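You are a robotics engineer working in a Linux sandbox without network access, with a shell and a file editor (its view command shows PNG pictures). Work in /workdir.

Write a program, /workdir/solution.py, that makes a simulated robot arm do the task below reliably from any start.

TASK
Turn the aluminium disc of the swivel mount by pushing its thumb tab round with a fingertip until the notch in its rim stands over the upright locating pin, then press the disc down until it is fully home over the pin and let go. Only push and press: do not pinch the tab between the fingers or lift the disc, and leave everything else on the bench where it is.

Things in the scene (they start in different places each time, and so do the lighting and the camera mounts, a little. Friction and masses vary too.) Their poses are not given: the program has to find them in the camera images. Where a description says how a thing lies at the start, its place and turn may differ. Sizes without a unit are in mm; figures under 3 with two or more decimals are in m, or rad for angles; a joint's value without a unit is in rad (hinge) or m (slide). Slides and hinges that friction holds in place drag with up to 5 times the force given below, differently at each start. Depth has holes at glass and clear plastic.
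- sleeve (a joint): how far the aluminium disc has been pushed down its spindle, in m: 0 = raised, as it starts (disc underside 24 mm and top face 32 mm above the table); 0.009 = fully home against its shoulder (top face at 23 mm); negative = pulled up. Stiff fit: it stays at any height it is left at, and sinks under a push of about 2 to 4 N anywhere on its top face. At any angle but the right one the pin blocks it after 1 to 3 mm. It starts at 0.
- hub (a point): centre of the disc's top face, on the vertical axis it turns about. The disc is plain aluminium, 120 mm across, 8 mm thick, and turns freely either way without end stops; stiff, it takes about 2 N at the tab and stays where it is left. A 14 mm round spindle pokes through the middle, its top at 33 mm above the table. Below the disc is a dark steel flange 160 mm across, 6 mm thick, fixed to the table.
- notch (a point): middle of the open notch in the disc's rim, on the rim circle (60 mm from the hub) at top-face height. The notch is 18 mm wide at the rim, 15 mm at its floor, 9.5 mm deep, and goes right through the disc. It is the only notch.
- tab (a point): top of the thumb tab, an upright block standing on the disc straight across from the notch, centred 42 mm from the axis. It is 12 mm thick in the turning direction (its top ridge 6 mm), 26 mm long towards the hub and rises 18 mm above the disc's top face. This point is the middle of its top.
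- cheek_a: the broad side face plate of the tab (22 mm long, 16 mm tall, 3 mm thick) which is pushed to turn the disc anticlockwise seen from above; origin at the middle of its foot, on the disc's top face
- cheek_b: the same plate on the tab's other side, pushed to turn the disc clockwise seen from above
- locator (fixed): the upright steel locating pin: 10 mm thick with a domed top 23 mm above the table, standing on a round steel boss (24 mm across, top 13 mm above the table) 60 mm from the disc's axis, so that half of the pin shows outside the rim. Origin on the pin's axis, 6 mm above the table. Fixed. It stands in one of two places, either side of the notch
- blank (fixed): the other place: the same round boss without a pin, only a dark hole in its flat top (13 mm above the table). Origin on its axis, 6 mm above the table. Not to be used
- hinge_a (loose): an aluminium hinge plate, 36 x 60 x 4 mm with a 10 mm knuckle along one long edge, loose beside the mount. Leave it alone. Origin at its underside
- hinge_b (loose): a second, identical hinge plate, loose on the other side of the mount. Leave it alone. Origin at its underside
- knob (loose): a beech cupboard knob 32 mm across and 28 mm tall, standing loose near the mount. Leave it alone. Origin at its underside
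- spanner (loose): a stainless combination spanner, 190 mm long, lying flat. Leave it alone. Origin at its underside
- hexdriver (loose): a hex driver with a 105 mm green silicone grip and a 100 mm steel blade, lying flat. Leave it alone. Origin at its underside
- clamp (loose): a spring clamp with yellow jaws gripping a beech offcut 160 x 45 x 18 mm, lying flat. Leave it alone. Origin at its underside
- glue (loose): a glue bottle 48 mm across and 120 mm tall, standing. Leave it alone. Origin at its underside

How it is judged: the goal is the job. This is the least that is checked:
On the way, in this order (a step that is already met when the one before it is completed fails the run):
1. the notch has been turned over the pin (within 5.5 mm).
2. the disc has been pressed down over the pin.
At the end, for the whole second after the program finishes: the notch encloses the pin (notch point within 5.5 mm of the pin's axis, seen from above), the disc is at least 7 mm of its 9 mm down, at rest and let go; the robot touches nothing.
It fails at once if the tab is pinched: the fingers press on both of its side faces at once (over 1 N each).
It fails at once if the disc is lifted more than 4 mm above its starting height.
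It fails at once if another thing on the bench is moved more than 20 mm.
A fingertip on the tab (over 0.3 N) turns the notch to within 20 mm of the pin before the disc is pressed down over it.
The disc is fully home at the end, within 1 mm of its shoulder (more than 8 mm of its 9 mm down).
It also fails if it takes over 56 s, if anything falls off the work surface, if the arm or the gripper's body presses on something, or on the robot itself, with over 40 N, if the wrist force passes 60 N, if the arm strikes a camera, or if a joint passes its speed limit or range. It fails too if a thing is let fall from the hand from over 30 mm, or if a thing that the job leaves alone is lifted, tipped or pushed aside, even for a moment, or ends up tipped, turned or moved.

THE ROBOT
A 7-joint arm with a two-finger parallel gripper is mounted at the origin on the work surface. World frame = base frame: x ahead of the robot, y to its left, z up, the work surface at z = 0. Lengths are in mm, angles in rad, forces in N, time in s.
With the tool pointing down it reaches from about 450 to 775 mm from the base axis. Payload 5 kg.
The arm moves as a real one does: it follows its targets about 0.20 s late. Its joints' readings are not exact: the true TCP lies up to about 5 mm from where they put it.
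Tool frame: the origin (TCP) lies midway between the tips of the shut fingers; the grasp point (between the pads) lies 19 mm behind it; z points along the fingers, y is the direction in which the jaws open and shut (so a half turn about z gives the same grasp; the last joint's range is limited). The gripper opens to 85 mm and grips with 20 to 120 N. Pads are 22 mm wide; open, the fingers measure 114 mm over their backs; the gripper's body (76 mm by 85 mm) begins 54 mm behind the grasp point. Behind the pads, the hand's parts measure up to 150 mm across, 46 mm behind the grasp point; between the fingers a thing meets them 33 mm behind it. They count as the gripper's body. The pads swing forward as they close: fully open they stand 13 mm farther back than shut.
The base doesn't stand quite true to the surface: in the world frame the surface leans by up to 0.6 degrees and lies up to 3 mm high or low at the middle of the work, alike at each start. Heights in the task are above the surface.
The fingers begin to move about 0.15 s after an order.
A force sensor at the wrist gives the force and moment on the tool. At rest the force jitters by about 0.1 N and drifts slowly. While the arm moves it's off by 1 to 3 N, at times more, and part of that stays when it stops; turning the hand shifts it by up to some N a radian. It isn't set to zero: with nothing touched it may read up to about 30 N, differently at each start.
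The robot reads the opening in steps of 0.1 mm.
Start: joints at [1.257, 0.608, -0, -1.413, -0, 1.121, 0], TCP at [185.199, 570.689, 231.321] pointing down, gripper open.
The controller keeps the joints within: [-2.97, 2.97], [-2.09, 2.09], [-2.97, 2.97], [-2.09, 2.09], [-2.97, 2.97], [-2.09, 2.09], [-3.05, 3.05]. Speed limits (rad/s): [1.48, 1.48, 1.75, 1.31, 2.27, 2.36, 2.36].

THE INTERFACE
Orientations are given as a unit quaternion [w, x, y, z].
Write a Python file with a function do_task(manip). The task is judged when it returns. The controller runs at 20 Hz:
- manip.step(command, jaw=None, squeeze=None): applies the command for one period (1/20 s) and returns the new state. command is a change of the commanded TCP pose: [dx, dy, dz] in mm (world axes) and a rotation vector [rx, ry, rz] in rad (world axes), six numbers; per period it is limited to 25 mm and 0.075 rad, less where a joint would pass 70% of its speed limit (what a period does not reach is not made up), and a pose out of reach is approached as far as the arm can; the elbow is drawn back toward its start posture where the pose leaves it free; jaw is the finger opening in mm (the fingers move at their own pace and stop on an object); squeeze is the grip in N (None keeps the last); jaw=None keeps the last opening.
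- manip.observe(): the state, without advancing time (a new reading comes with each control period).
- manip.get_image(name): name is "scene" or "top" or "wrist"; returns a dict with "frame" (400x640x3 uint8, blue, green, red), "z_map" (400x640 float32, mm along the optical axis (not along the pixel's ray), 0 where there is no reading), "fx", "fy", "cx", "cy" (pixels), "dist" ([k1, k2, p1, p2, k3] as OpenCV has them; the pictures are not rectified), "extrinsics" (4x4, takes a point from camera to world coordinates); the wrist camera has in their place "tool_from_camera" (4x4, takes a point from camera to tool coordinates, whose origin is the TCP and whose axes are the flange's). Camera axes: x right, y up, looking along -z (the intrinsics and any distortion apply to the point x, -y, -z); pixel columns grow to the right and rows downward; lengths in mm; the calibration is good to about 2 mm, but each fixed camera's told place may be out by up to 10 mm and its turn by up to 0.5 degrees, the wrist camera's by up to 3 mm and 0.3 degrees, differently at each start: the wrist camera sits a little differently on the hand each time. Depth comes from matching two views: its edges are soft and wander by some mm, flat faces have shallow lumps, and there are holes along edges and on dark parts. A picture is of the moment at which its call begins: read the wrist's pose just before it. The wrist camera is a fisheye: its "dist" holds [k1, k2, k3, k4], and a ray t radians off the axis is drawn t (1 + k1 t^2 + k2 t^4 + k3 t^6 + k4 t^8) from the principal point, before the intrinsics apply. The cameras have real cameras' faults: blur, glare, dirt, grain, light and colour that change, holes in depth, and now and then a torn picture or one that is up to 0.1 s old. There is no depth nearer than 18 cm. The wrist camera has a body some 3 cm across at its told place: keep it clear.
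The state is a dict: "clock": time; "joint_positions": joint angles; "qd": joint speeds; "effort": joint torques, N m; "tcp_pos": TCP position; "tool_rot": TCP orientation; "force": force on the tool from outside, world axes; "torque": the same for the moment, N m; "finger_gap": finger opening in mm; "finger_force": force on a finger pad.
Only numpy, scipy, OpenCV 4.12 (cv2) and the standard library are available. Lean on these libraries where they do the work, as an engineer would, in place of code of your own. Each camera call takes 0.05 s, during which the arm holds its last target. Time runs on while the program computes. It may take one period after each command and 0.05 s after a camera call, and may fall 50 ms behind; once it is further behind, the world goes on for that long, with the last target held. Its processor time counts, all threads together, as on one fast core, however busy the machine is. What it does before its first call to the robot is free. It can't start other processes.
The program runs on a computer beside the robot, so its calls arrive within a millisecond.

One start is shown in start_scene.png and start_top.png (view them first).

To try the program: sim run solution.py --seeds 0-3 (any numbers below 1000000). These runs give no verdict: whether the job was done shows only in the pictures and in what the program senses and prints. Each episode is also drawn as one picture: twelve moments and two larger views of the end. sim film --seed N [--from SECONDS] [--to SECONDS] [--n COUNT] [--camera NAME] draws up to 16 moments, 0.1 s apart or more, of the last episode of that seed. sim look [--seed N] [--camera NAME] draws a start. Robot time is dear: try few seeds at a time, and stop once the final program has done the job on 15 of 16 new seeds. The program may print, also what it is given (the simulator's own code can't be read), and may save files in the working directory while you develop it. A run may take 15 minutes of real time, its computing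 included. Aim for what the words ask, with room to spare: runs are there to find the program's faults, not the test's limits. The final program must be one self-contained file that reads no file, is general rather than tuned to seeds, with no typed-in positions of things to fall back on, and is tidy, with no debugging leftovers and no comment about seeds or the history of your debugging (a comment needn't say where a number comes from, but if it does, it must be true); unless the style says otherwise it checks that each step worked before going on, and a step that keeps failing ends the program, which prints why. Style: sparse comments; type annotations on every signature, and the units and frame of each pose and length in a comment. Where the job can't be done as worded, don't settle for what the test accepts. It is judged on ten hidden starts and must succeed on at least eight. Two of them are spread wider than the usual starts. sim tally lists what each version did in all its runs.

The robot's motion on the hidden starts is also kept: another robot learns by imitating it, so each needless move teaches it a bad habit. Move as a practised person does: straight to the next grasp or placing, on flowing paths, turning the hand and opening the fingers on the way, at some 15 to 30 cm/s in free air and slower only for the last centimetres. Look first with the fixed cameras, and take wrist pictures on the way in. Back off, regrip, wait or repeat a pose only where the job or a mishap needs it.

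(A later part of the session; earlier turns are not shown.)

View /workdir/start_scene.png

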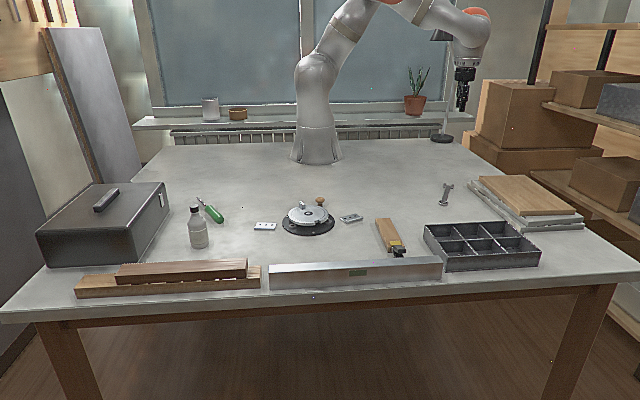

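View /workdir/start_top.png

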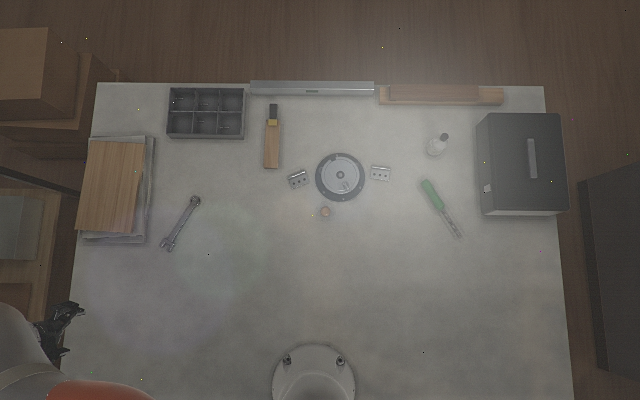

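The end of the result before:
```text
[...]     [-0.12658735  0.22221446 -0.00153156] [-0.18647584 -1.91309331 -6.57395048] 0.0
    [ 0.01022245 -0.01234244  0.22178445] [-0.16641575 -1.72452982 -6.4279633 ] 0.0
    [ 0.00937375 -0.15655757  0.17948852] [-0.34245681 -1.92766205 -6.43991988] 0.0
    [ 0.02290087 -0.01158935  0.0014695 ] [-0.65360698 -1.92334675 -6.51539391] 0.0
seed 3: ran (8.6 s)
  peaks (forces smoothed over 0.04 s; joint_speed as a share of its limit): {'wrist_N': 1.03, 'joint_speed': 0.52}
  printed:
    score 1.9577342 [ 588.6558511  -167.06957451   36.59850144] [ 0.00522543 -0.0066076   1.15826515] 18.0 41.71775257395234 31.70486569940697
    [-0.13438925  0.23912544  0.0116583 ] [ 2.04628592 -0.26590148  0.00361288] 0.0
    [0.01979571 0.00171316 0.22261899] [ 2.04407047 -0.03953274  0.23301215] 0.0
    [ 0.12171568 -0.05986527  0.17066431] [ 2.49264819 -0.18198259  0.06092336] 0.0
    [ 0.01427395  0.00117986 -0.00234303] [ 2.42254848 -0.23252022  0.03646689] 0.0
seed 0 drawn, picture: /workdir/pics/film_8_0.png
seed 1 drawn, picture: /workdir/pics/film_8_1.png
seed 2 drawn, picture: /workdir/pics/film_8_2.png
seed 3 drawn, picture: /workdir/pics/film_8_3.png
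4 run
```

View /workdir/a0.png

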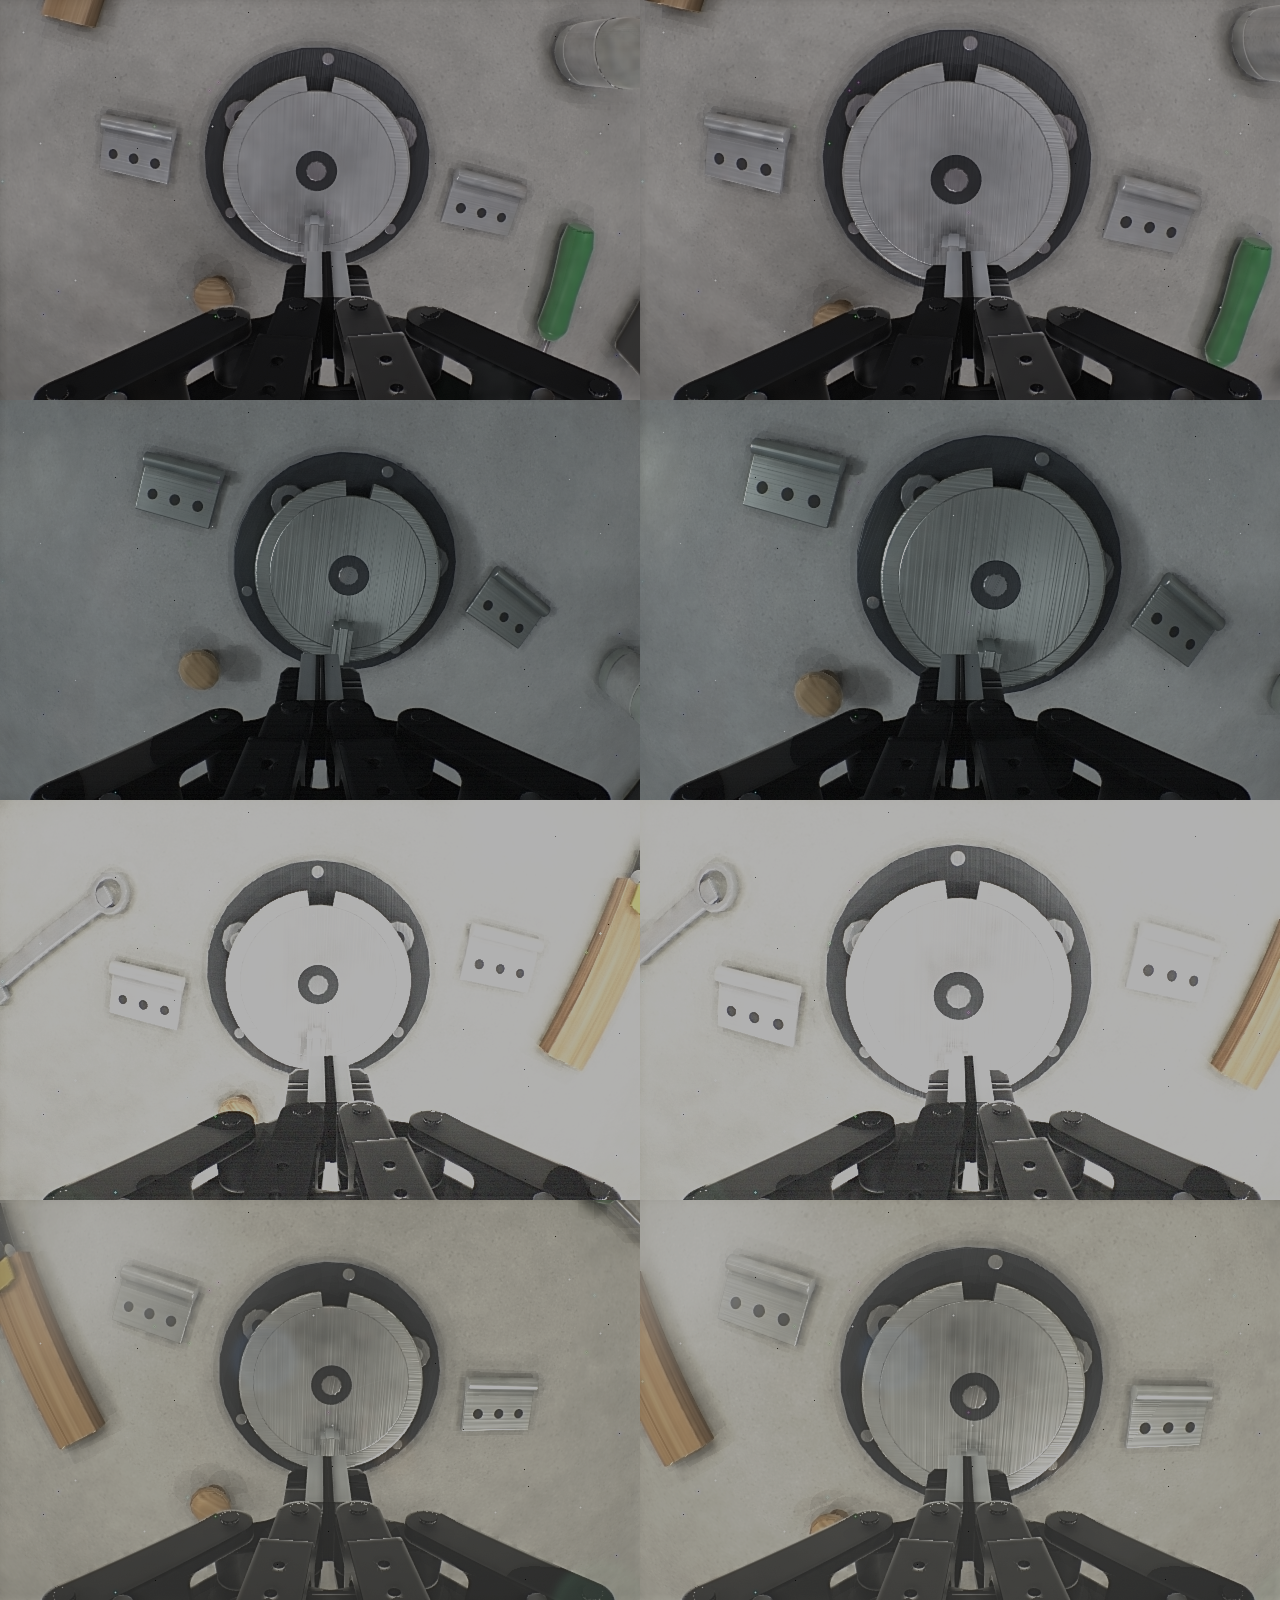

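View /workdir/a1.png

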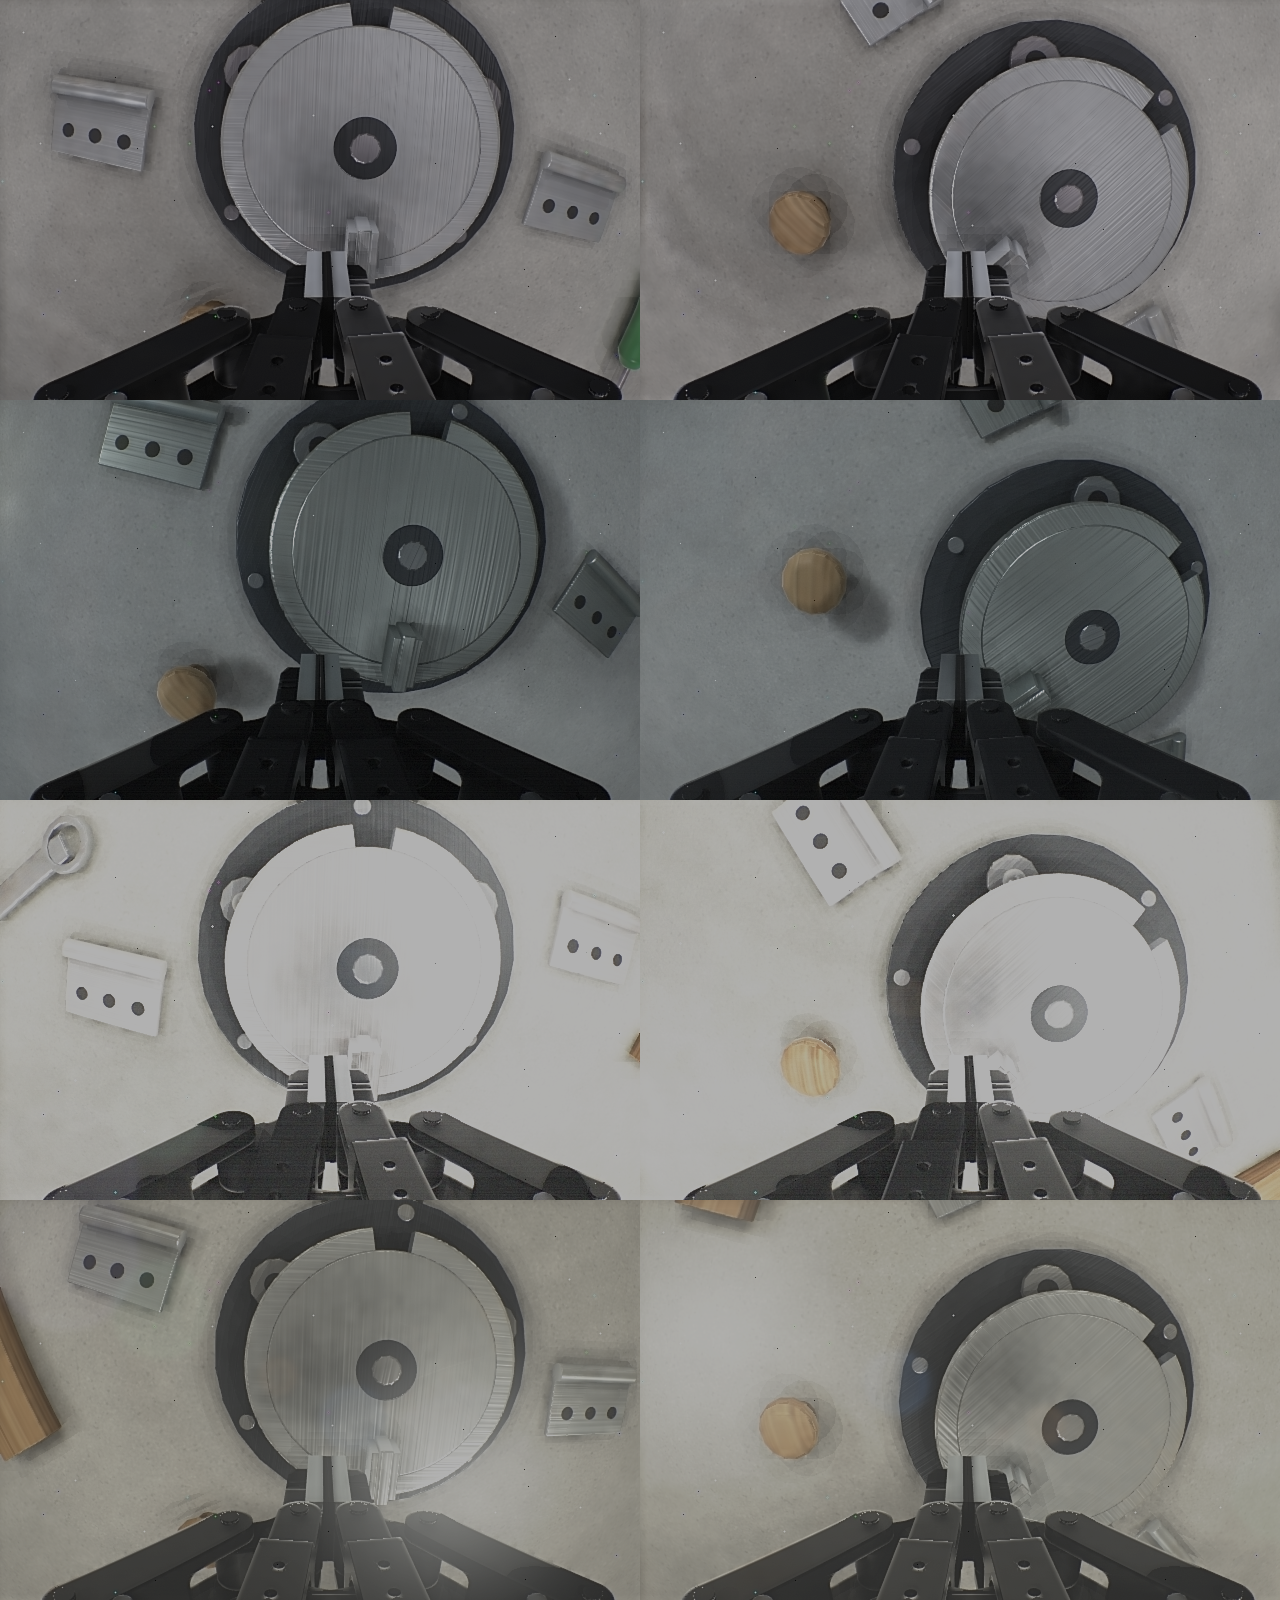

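```bash
cd /workdir; cat > vis.py <<'E'
from __future__ import annotations
from dataclasses import dataclass
import cv2
import numpy as np
from scipy.ndimage import gaussian_filter1d
from scipy.optimize import least_squares
from scipy.spatial.transform import Rotation
DISC_R=60.;DISC_THICK=8.;RING_R=13.;BOSS_R=12.;BOSS_DROP=19.
def unit(a): return np.stack([np.cos(a),np.sin(a),np.zeros_like(a)],-1)
def wrap(a): return (a+np.pi)%(2*np.pi)-np.pi
class View:
    def __init__(self,state,image):
        tool=np.eye(4);tool[:3,:3]=Rotation.from_quat(state['tool_rot'],scalar_first=True).as_matrix();tool[:3,3]=state['tcp_pos']
        pose=tool@image['tool_from_camera']
        self.eye=pose[:3,3];self.axes=pose[:3,:3]*[1,-1,-1];self.image=image
        self.grey=np.log(cv2.GaussianBlur(cv2.cvtColor(image['frame'],cv2.COLOR_BGR2GRAY).astype('f4'),(0,0),.8)+10)
        m=np.zeros((400,640),'u1')
        cv2.fillPoly(m,[np.array([(0,400),(20,365),(215,292),(268,292),(272,240),(372,240),(376,292),(428,292),(620,365),(640,400)])],1)
        self.grey[m>0]=np.nan
    def px(self,P):
        c=(P-self.eye)@self.axes;r=np.hypot(c[...,0],c[...,1])+1e-9;t=np.arctan2(r,c[...,2]);i=self.image
        s=t*np.polyval([*i['dist'][::-1],1],t*t)/r
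        return (i['fx']*s*c[...,0]+i['cx']).astype('f4'),(i['fy']*s*c[...,1]+i['cy']).astype('f4')
    def sample(self,P,src=None):
        u,v=self.px(P)
        return cv2.remap(self.grey if src is None else src,u,v,cv2.INTER_LINEAR,borderValue=np.nan if src is None else 0)
def grid(c,half,step):
    g=np.arange(-half,half+step/2,step);x,y=np.meshgrid(g,g);return c+np.stack([x,y,0*x],-1)
def coarse(v,hub):
    G=grid(hub,110,2.);I=v.sample(G);I=np.nan_to_num(I,nan=np.nanmean(I))
    r=np.linalg.norm(grid(np.zeros(3),68,2.),axis=-1)
    T=np.zeros(r.shape,'f4')
    for lo,hi,w in((7.5,12.5,-1),(15,22,1),(48,57,1.5),(62,68,-1.5)):
        m=(r>lo)&(r<hi);T[m]=w/m.sum()
    S=cv2.matchTemplate(I,T,cv2.TM_CCORR);i,j=np.unravel_index(S.argmax(),S.shape)
    return G[i+34,j+34],S.max()
def edges(v,hub,R,span,n,sign):
    a=np.linspace(0,2*np.pi,n,endpoint=False);r=R+np.arange(-span,span+.01,.25)
    I=v.sample(hub+unit(a)[:,None]*r[None,:,None]);ok=np.isfinite(I).all(1)
    D=sign*gaussian_filter1d(I[ok],2,axis=1,order=1,mode='nearest');k=D.argmax(1);g=D.max(1)
    good=g>max(.4*np.percentile(g,75),.01) if len(g) else g>0
    return (hub+unit(a[ok])*r[k][:,None])[good]
def fit(v,hub):
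    for span in(5,2.5):
        A=edges(v,hub,60,span,180,-1);B=edges(v,hub,RING_R,min(span,3.5),48,1)
        P=np.vstack([A,B]);R=np.r_[np.full(len(A),60.),np.full(len(B),RING_R)]
        ray=(P-v.eye)/(P[:,2:]-v.eye[2])
        def res(h): return np.linalg.norm(v.eye+ray*(h[2]-v.eye[2])-h,axis=1)-R
        s=least_squares(res,hub,loss='cauchy',f_scale=.4,max_nfev=15);hub=s.x
    return hub,np.mean(abs(s.fun)<.7),len(A),np.median(s.fun[len(A):]),np.median(abs(s.fun))
E
cat > t1.py <<'E'
from vis import *
import pickle,glob,os,time
fs=sorted(glob.glob('data/p1_*'),key=os.path.getmtime);rows=[]
for f in fs:
    d=pickle.load(open(f,'rb'));row=[]
    for s,im in d['w']:
        t=time.process_time();v=View(s,im);h,sc=coarse(v,d['c']);r=fit(v,h);t=time.process_time()-t
        print(np.round(h,1),round(sc,2),np.round(r[0],2),np.round(r[1:],2),round(t*1000))
        o=v.sample(grid(r[0]-[0,0,19],82,.4),im['frame']);row.append(cv2.normalize(o,None,0,255,cv2.NORM_MINMAX))
    rows.append(np.hstack(row));print()
cv2.imwrite('a.png',np.vstack(rows))
E
python3 t1.py
```

View /workdir/a.png

```text
[ 592.7 -163.1   32. ] 1.76 [ 592.72 -162.01   34.89] [ 1.00e+00  1.26e+02 -2.30e-01  3.00e-02] 57
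[ 592.7 -163.1   32. ] 1.83 [ 592.74 -162.48   34.46] [ 1.00e+00  1.28e+02 -1.00e-02  1.00e-02] 38
[ 592.7 -163.1   32. ] 1.73 [ 592.57 -163.21   34.1 ] [ 9.90e-01  1.34e+02 -1.00e-02  1.00e-02] 37
[ 592.7 -163.1   32. ] 1.37 [ 592.8  -163.04   34.57] [1.0e+00 9.5e+01 1.0e-02 2.0e-02] 35

[625.5 -78.5  32. ] 1.59 [626.55 -78.93  33.78] [  0.99 134.    -0.     0.24] 40
[625.5 -80.5  32. ] 1.51 [626.6  -79.34  33.56] [9.90e-01 1.34e+02 0.00e+00 1.00e-02] 38
[625.5 -80.5  32. ] 1.26 [626.62 -79.97  33.47] [9.80e-01 1.46e+02 2.00e-02 2.00e-02] 37
[625.5 -82.5  32. ] 1.07 [626.12 -81.25  34.67] [ 0.82 81.   -0.    0.26] 43

[585.3 214.2  32. ] 1.3 [585.11 214.05  34.58] [ 1.00e+00  1.16e+02 -2.50e-01  3.00e-02] 34
[585.3 214.2  32. ] 1.27 [585.41 213.61  34.06] [ 1.00e+00  1.21e+02 -2.30e-01  2.00e-02] 32
[585.3 214.2  32. ] 1.03 [585.53 212.92  33.51] [ 9.80e-01  1.23e+02 -1.00e-02  2.00e-02] 33
[587.3 212.2  32. ] 0.73 [587.18 213.03  34.13] [ 1.0e+00  7.5e+01 -3.0e-02  4.0e-02] 32

[ 525.4 -118.    32. ] 1.3 [ 526.   -117.74   32.45] [ 1.0e+00  1.3e+02 -2.0e-02  4.0e-02] 35
[ 525.4 -118.    32. ] 1.28 [ 525.83 -118.05   31.96] [1.0e+00 1.3e+02 1.0e-02 3.0e-02] 34
[ 525.4 -118.    32. ] 0.93 [ 525.29 -118.24   31.82] [1.00e+00 1.14e+02 3.00e-02 3.00e-02] 32
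[ 525.4 -120.    32. ] 0.96 [ 525.61 -120.39   32.87] [ 9.8e-01  9.0e+01 -2.0e-02  2.4e-01] 36
```

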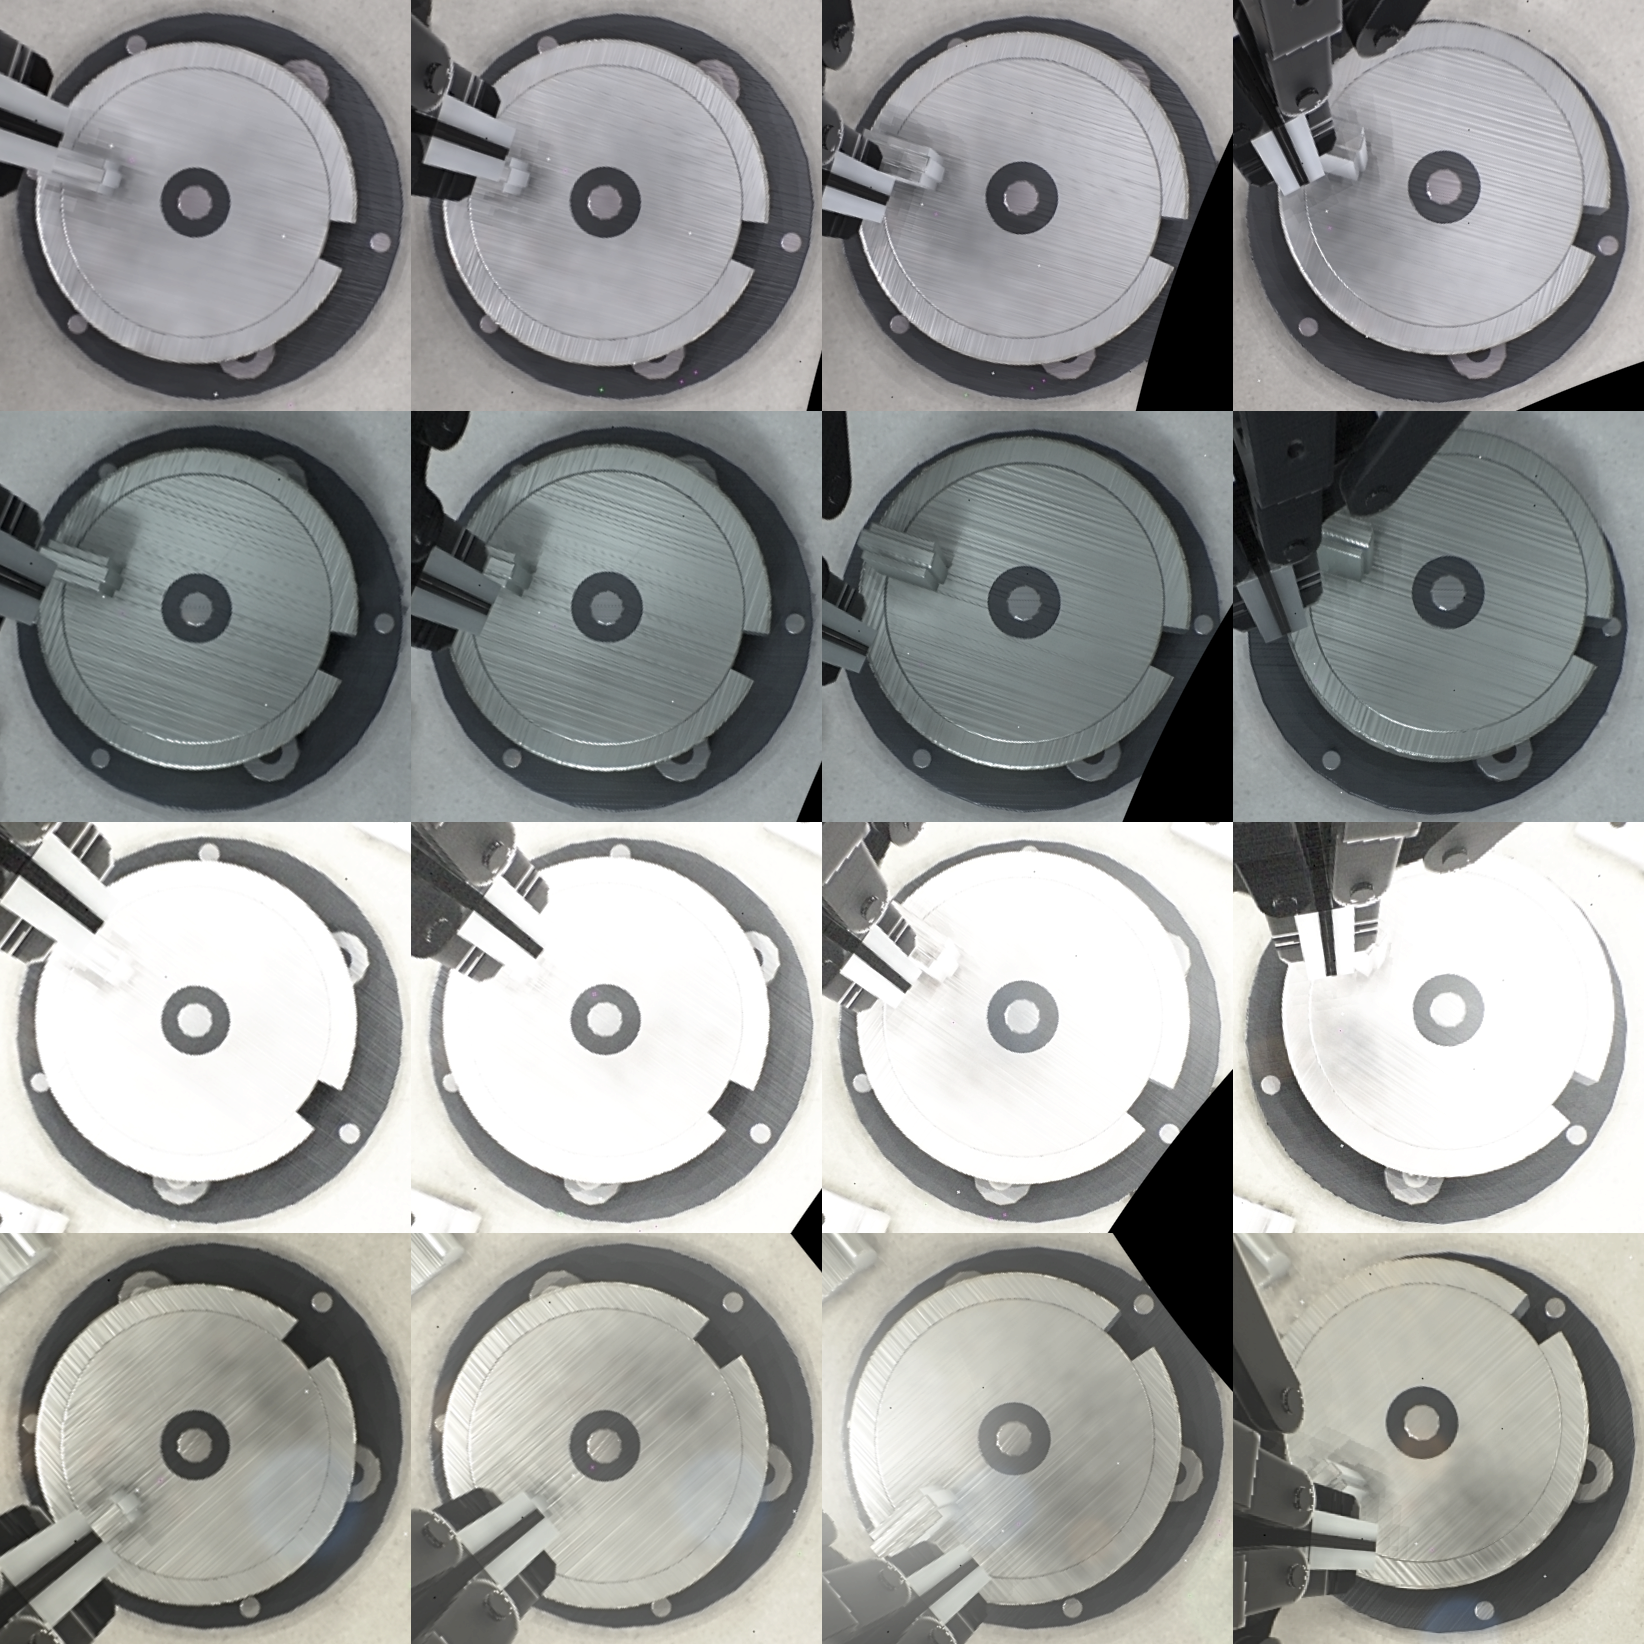

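```bash
cd /workdir; cat > solution.py <<'E'
"""Turn the swivel mount's disc until its notch is over the pin, then press it home.

Lengths are in mm, angles in rad, forces in N, times in s. Points are in the world frame
unless said otherwise. A bearing is an angle about the vertical, anticlockwise from world x.
A pose is [x, y, z, yaw]: the TCP with the tool pointing down, and the bearing of tool x.
A side is +1 for anticlockwise seen from above and -1 for clockwise.
"""
from __future__ import annotations

from dataclasses import dataclass, field
from typing import Any, Callable

import cv2
import numpy as np
from scipy.ndimage import gaussian_filter1d, uniform_filter1d
from scipy.optimize import least_squares
from scipy.spatial.transform import Rotation

Array = np.ndarray
Path = Callable[[float], Array]  # share of the duration, 0..1 -> pose

PERIOD = 0.05
UP = np.array([0.0, 0.0, 1.0])

# The mount: radii about its axis, mm
DISC_RADIUS = 60.0
RING_RADIUS = 13.0  # dark ring round the spindle
BOSS_RADIUS = 12.0  # about the boss's own axis
TAB_RADIUS = 42.0
TAB_HALF_THICKNESS = 6.0
DISC_TOP = 32.0  # above the table
DISC_THICKNESS = 8.0
BOSS_DROP = 19.0  # boss top below the raised disc's top face
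STROKE = 9.0
NOTCH_HALF_ANGLE = 0.149

# The hand
TIP_HALF_SIZE = np.array([11.0, 7.5])  # shut fingertips along tool x and y, mm
HAND_OUTLINE = np.array([(0, 400), (20, 365), (215, 292), (268, 292), (272, 240),
                         (372, 240), (376, 292), (428, 292), (620, 365), (640, 400)])  # wrist pixels
WRIST_RANGE = 2.85  # largest yaw from the arm's own bearing
SKEW = 0.65  # yaw ahead of the notch, which keeps notch and pin in the wrist picture

# The motion: heights are of the TCP above the disc's top face, mm
LOOK_HEIGHT = 105.0
PUSH_HEIGHT = 8.0
CLEAR_HEIGHT = 60.0
ENTRY_GAP = 7.0  # fingertip to tab on the way down
RELEASE_GAP = 4.0  # fingertip to tab while pressing
ALIGNED = 0.03  # notch to pin, rad
ATTEMPTS = 3


class StepFailed(Exception):
    """A step did not have the result it should have."""


def wrap(angle: Any) -> Any:
    return (angle + np.pi) % (2 * np.pi) - np.pi


def heading(bearing: Any) -> Array:
    """Level unit vectors, world frame."""
    return np.stack([np.cos(bearing), np.sin(bearing), np.zeros_like(bearing)], axis=-1)


def square(half: float, step: float) -> Array:
    """Level grid of offsets, world axes, mm."""
    x, y = np.meshgrid(*[np.arange(-half, half + step / 2, step)] * 2)
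    return np.stack([x, y, np.zeros_like(x)], axis=-1)


def band_kernel(radius: Array, bands: list[tuple[float, float, float]]) -> Array:
    """Kernel that adds up weighted means over rings (inner mm, outer mm, weight)."""
    kernel = np.zeros(radius.shape, np.float32)
    for inner, outer, weight in bands:
        ring = (radius >= inner) & (radius < outer)
        kernel[ring] = weight / ring.sum()
    return kernel


def intrinsics(image: dict) -> Array:
    return np.array([[image["fx"], 0, image["cx"]], [0, image["fy"], image["cy"]], [0, 0, 1]])


def ease(share: float) -> float:
    return share * share * (3 - 2 * share)


def bezier(points: list[Array], u: float) -> Array:
    while len(points) > 1:
        points = [a + (b - a) * u for a, b in zip(points, points[1:])]
    return points[0]


# ---------------------------------------------------------------- top camera

def survey(image: dict) -> tuple[Array, float] | None:
    """Rough hub point (world, mm) and notch bearing from the top camera."""
    depth = image["z_map"]
    pixels = np.dstack(np.meshgrid(*map(np.arange, depth.shape[::-1]))).astype(np.float32)
    rays = cv2.undistortPoints(pixels.reshape(-1, 1, 2), intrinsics(image), image["dist"])
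    local = np.dstack([rays.reshape(pixels.shape), np.ones_like(depth)]) * depth[..., None]
    camera = image["extrinsics"]
    cloud = local @ (camera[:3, :3] * [1, -1, -1]).T + camera[:3, 3]
    reach = np.hypot(cloud[..., 0], cloud[..., 1])
    valid = (depth > 0) & (reach > 300) & (reach < 950)

    table = cloud[valid & (np.abs(cloud[..., 2]) < 40)][::15]
    if len(table) < 200:
        return None
    plane = least_squares(lambda k: table[:, :2] @ k[:2] + k[2] - table[:, 2], np.zeros(3),
                          loss="cauchy", f_scale=3.0, x_scale=[0.01, 0.01, 5]).x
    height = cloud[..., 2] - cloud[..., :2] @ plane[:2] - plane[2]

    radius = np.linalg.norm(square(30, 1), axis=-1) * np.median(depth[valid]) / image["fx"]
    raised = (valid & (np.abs(height - DISC_TOP) < 9)).astype(np.float32)
    low = (valid & (np.abs(height) < 14)).astype(np.float32)
    score = np.minimum(cv2.filter2D(raised, -1, band_kernel(radius, [(0, 52, 1)])),
                       cv2.filter2D(low, -1, band_kernel(radius, [(70, 88, 1)])))
    if score.max() < 0.6:
        return None
    near = (score > 0.9 * score.max()) & (raised > 0)
    near &= np.linalg.norm(pixels - cv2.minMaxLoc(score)[3], axis=-1) < 8
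    hub = cloud[near].mean(axis=0)
    around = valid & (np.linalg.norm(cloud - hub, axis=-1) < 95)
    points, rise = cloud[around], height[around]
    grey = cv2.cvtColor(image["frame"], cv2.COLOR_BGR2GRAY)[around].astype(float)
    for _ in range(2):
        hub = points[(np.linalg.norm(points - hub, axis=1) < 72) & (rise > 20)].mean(axis=0)

    distance = np.linalg.norm((points - hub)[:, :2], axis=1)
    bearing = np.arctan2(points[:, 1] - hub[1], points[:, 0] - hub[0])
    trial = np.radians(np.arange(-180, 180, 2))

    def cue(values: Array, inner: float, outer: float, turn: float) -> Array:
        ring = (distance > inner) & (distance < outer)
        weight = np.exp(-0.5 * (wrap(bearing[ring] - trial[:, None] - turn) / 0.11) ** 2)
        profile = weight @ values[ring] / (weight.sum(axis=1) + 1e-9)
        profile -= uniform_filter1d(profile, 30, mode="wrap")
        return profile / (profile.std() + 1e-9)

    # The notch is low and dark, and the tab stands straight across from it.
    evidence = cue(rise, 29, 52, np.pi) - cue(rise, 49, 60, 0) - cue(grey, 49, 58, 0)
    return hub, float(trial[evidence.argmax()])


# -------------------------------------------------------------- wrist camera

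@dataclass
class Boss:
    bearing: float
    hole: float  # darkness of its middle: about 1 for the blank, about 0 for the pin
    hole_seen: float  # share of the middle's outer half that the disc does not hide


class WristView:
    """A wrist picture that can be sampled at world points."""

    def __init__(self, state: dict, image: dict) -> None:
        tool = Rotation.from_quat(state["tool_rot"], scalar_first=True).as_matrix()
        mounting = image["tool_from_camera"]
        self.eye = state["tcp_pos"] + tool @ mounting[:3, 3]  # world, mm
        self.axes = tool @ mounting[:3, :3] * [1, -1, -1]
        self.lens = intrinsics(image), np.asarray(image["dist"], float)
        grey = cv2.cvtColor(image["frame"], cv2.COLOR_BGR2GRAY).astype(np.float32)
        self.grey = cv2.fillPoly(cv2.GaussianBlur(grey, (0, 0), 0.8), [HAND_OUTLINE], np.nan)

    def sample(self, points: Array) -> Array:
        """Grey levels at a 2D array of world points; NaN behind the hand or out of view."""
        local = (points - self.eye).reshape(-1, 1, 3) @ self.axes
        pixels = cv2.fisheye.distortPoints(local[..., :2] / local[..., 2:], *self.lens)
        pixels = pixels.reshape(*points.shape[:2], 2).astype(np.float32)
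        return cv2.remap(self.grey, pixels, None, cv2.INTER_LINEAR, borderValue=np.nan)

    def at_height(self, points: Array, z: float) -> Array:
        """Where the lines of sight through world points cross the level z (world, mm)."""
        return self.eye + (points - self.eye) * (z - self.eye[2]) / (points[..., 2:] - self.eye[2])

    def circle_edge(self, hub: Array, radius: float, span: float, count: int, step: int) -> Array:
        """World points near a circle where the picture brightens (step 1) or darkens (-1) outwards."""
        spokes = heading(np.linspace(0, 2 * np.pi, count, endpoint=False))
        radii = radius + np.arange(-span, span, 0.2)
        grey = self.sample(hub + spokes[:, None] * radii[:, None])
        seen = np.isfinite(grey).all(axis=1)
        if not seen.any():
            return np.empty((0, 3))
        slope = step * gaussian_filter1d(grey[seen], 2.5, axis=1, order=1, mode="nearest")
        strength = slope.max(axis=1)
        points = hub + spokes[seen] * radii[slope.argmax(axis=1), None]
        return points[strength > 0.4 * np.percentile(strength, 75)]

    def find_hub(self, guess: Array) -> Array | None:
        """Hub point (world, mm) from the rim and the dark ring; their size gives the height."""
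        patch = guess + square(110, 2.5)
        grey = self.sample(patch)
        if np.isfinite(grey).mean() < 0.3:
            return None
        kernel = band_kernel(np.linalg.norm(square(67.5, 2.5), axis=-1),
                             [(7.5, 12.5, -1), (15, 22, 1), (48, 57, 1), (62, 68, -1)])
        match = cv2.matchTemplate(np.nan_to_num(grey, nan=np.nanmean(grey)), kernel, cv2.TM_CCORR)
        column, row = np.add(cv2.minMaxLoc(match)[3], len(kernel) // 2)
        hub = patch[row, column]
        for span in (6.0, 2.5):
            rim = self.circle_edge(hub, DISC_RADIUS, span, 120, -1)
            ring = self.circle_edge(hub, RING_RADIUS, min(span, 4.0), 36, 1)
            if len(rim) < 30 or len(ring) < 12:
                return None
            points = np.vstack([rim, ring])
            radii = np.repeat([DISC_RADIUS, RING_RADIUS], [len(rim), len(ring)])
            fit = least_squares(
                lambda h: np.linalg.norm(self.at_height(points, h[2]) - h, axis=1) - radii,
                hub, loss="cauchy", f_scale=0.5, xtol=1e-4, max_nfev=12)
            hub = fit.x
        return hub if np.mean(np.abs(fit.fun) < 0.7) > 0.75 else None

    def find_notch(self, hub: Array) -> float | None:
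        """Bearing of the notch, from its edge nearer the camera: the other one shows its wall."""
        step = np.radians(0.25)
        bearings = np.arange(0, 2 * np.pi, step)
        spokes = heading(bearings)
        track = self.sample(hub + spokes * np.arange(52.5, 58.0)[:, None, None]).mean(axis=0)
        face = self.sample(hub + spokes * np.array([46.0, 48.0])[:, None, None]).mean(axis=0)
        half = round(NOTCH_HALF_ANGLE / step)
        box = np.full((1, half), 1 / half)

        def smooth(values: Array) -> Array:
            padded = np.pad(values, half, mode="wrap")
            return np.convolve(padded, box[0], mode="same")[half:-half]

        level = smooth(track)
        beside = np.minimum(np.roll(level, 2 * half), np.roll(level, -2 * half))
        dip = np.nan_to_num(1 - level / (np.minimum(beside, smooth(face)) + 1))
        middle = int(dip.argmax())
        if dip[middle] < 0.15:
            return None
        near_side = 1 if np.cross(spokes[middle], self.eye - hub)[2] > 0 else -1
        slope = near_side * gaussian_filter1d(track, 2, order=1, mode="wrap")
        search = (middle + near_side * np.arange(half // 3, 5 * half // 3)) % len(bearings)
        edge = search[np.nan_to_num(slope[search]).argmax()]
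        return float(wrap(bearings[edge] - near_side * NOTCH_HALF_ANGLE))

    def find_boss(self, hub: Array, first: float, last: float) -> Boss | None:
        """The boss between two bearings: a light half-round on the dark flange."""
        step, margin = np.radians(0.5), 32
        bearings = np.arange(first - margin * step, last + margin * step, step)
        radii = np.arange(DISC_RADIUS, 75.0, 0.5)[:, None]
        points = hub - BOSS_DROP * UP + heading(bearings) * radii[..., None]
        grey = self.sample(points)
        seen = np.isfinite(grey)
        for z in (hub[2], hub[2] - DISC_THICKNESS):
            seen &= np.linalg.norm((self.at_height(points, z) - hub)[..., :2], axis=-1) > DISC_RADIUS + 0.8
        grey, seen = np.where(seen, grey, 0).astype(np.float32), seen.astype(np.float32)
        turn = np.arange(-margin, margin + 1) * step
        spread = np.hypot(radii * np.cos(turn) - DISC_RADIUS, radii * np.sin(turn))

        def mean_over(zone: Array) -> tuple[Array, Array]:
            kernel = (zone / zone.sum()).astype(np.float32)
            share = cv2.matchTemplate(seen, kernel, cv2.TM_CCORR)[0]
            return cv2.matchTemplate(grey, kernel, cv2.TM_CCORR)[0] / np.maximum(share, 1e-3), share

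        top, top_seen = mean_over((spread > BOSS_RADIUS - 3) & (spread < BOSS_RADIUS))
        flange, _ = mean_over((spread > BOSS_RADIUS) & (spread < BOSS_RADIUS + 3))
        contrast = np.where(top_seen > 0.35, (top - flange) / (top + 1), 0)
        best = int(contrast.argmax())
        if contrast[best] < 0.12 or best in (0, len(contrast) - 1):
            return None
        middle, middle_seen = mean_over(spread < 4.5)
        flanks, _ = mean_over((spread > 7) & (spread < 10.5) & (radii < DISC_RADIUS + 5))
        hole = (flanks[best] - middle[best]) / max(flanks[best] - flange[best], 1.0)
        return Boss(float(bearings[best + margin]), float(np.clip(hole, 0, 1)), float(middle_seen[best]))
E
cat > t2.py <<'E'
from solution import *
import pickle,glob,os,time
cv2.setNumThreads(1)
for f in sorted(glob.glob('data/p1_*'),key=os.path.getmtime):
    d=pickle.load(open(f,'rb'));t=time.process_time();h0,a0=survey(d['top']);print(h0.round(1),np.degrees(a0),time.process_time()-t)
    for s,im in d['w']:
        t=time.process_time();v=WristView(s,im);h=v.find_hub(h0);t1=time.process_time()-t
        n=v.find_notch(h);b=[v.find_boss(h,n+.3,n+2),v.find_boss(h,n-2,n-.3)]
        print(h.round(1),round(np.degrees(n),1),[x and (round(float(np.degrees(x.bearing)),1),round(x.hole,2),round(x.hole_seen,2)) for x in b],round(t1*1e3),round((time.process_time()-t)*1e3))
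L=d['log']
for p,s in L[18:70:3]: print(s['clock'],p.round(1),s['tcp_pos'].round(1))
E
OMP_NUM_THREADS=1 python3 t2.py
```

```text
[ 588.7 -167.1   36.7] 18.0 0.37516435999999986
[ 592.6 -162.    34.2] 15.7 [(74.9, 1.0, 0.16), (-50.9, 0.0, 0.08)] 22 60
[ 592.6 -162.5   33.9] 15.7 [(74.9, 1.0, 0.05), (-51.4, 1.0, 0.0)] 30 68
[ 592.5 -163.2   33.8] 15.7 [(74.9, 1.0, -0.0), (-51.4, 0.0, 0.0)] 25 64
[ 592.9 -163.1   34.2] 15.5 [(75.2, 1.0, 0.64), None] 25 49
[617.3 -64.4  25.6] 18.0 0.23936537999999996
[626.4 -79.   32.8] 17.7 [(64.9, 1.0, 0.6), (-61.4, 0.0, 0.0)] 29 65
[626.5 -79.4  33. ] 17.7 [(64.9, 1.0, 0.47), (-61.4, 0.0, 0.0)] 25 62
[626.6 -80.   33.2] 17.7 [(64.9, 1.0, 0.36), None] 26 56
[626.3 -81.5  34.5] 17.5 [(64.7, 1.0, 0.77), None] 27 57
[589.3 214.2  35.3] 36.0 0.21140395999999972
[585.  214.   34.1] 33.7 [(99.4, 0.0, 0.17), (-26.4, 1.0, 0.21)] 18 44
[585.3 213.6  33.7] 33.7 [(99.4, 0.0, 0.05), (-26.9, 1.0, 0.05)] 18 50
[585.5 212.9  33.4] 34.0 [(99.2, 0.0, 0.05), (-26.6, 0.0, 0.0)] 24 61
[587.3 213.   33.8] 33.7 [(99.4, 0.0, 0.81), None] 26 51
[ 533.4 -115.8   37.7] -40.0 0.21758001900000012
[ 525.9 -117.7   32. ] -42.3 [(13.4, 1.0, 0.44), (-112.9, 1.0, 0.0)] 21 50
[ 525.8 -118.    31.7] -42.0 [(13.2, 1.0, 0.31), (-112.6, 1.0, 0.0)] 20 50
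[ 525.3 -118.2   31.5] -42.3 [(13.4, 1.0, 0.24), None] 18 45
[ 525.5 -120.5   32.5] -42.5 [(13.2, 1.0, 0.87), None] 24 49
1.05 [266.2 409.1 212.5] [241.2 461.3 218.6]
1.2 [289.2 363.2 207.1] [262.  420.6 213.9]
1.35 [313.6 314.6 201.5] [284.7 376.  208.7]
1.5 [338.8 264.3 195.6] [308.9 328.3 203.1]
1.65 [364.4 213.2 189.7] [333.9 278.8 197.2]
1.8 [389.8 162.6 183.8] [359.2 228.3 191.3]
1.95 [414.5 113.3 178. ] [384.4 178.  185.4]
2.1 [438.   66.3 172.6] [409.  128.7 179.6]
2.25 [459.8  22.8 167.5] [432.6  81.3 174.2]
2.4 [479.4 -16.3 162.9] [454.6  36.9 169.1]
2.55 [496.3 -49.9 159. ] [474.5  -3.5 164.5]
2.7 [509.9 -77.1 155.9] [491.8 -38.7 160.4]
2.85 [519.8 -96.8 153.6] [506.  -67.8 157. ]
3.0 [ 525.4 -108.   152.3] [516.6 -89.6 154.5]
3.15 [ 526.5 -110.2  152. ] [ 523.2 -103.2  152.8]
3.3 [ 526.5 -110.2  152. ] [ 525.7 -108.5  152.2]
3.45 [ 526.5 -110.2  152. ] [ 526.3 -109.8  152. ]
3.65 [ 526.2 -110.   149.2] [ 526.5 -110.1  151.9]
```

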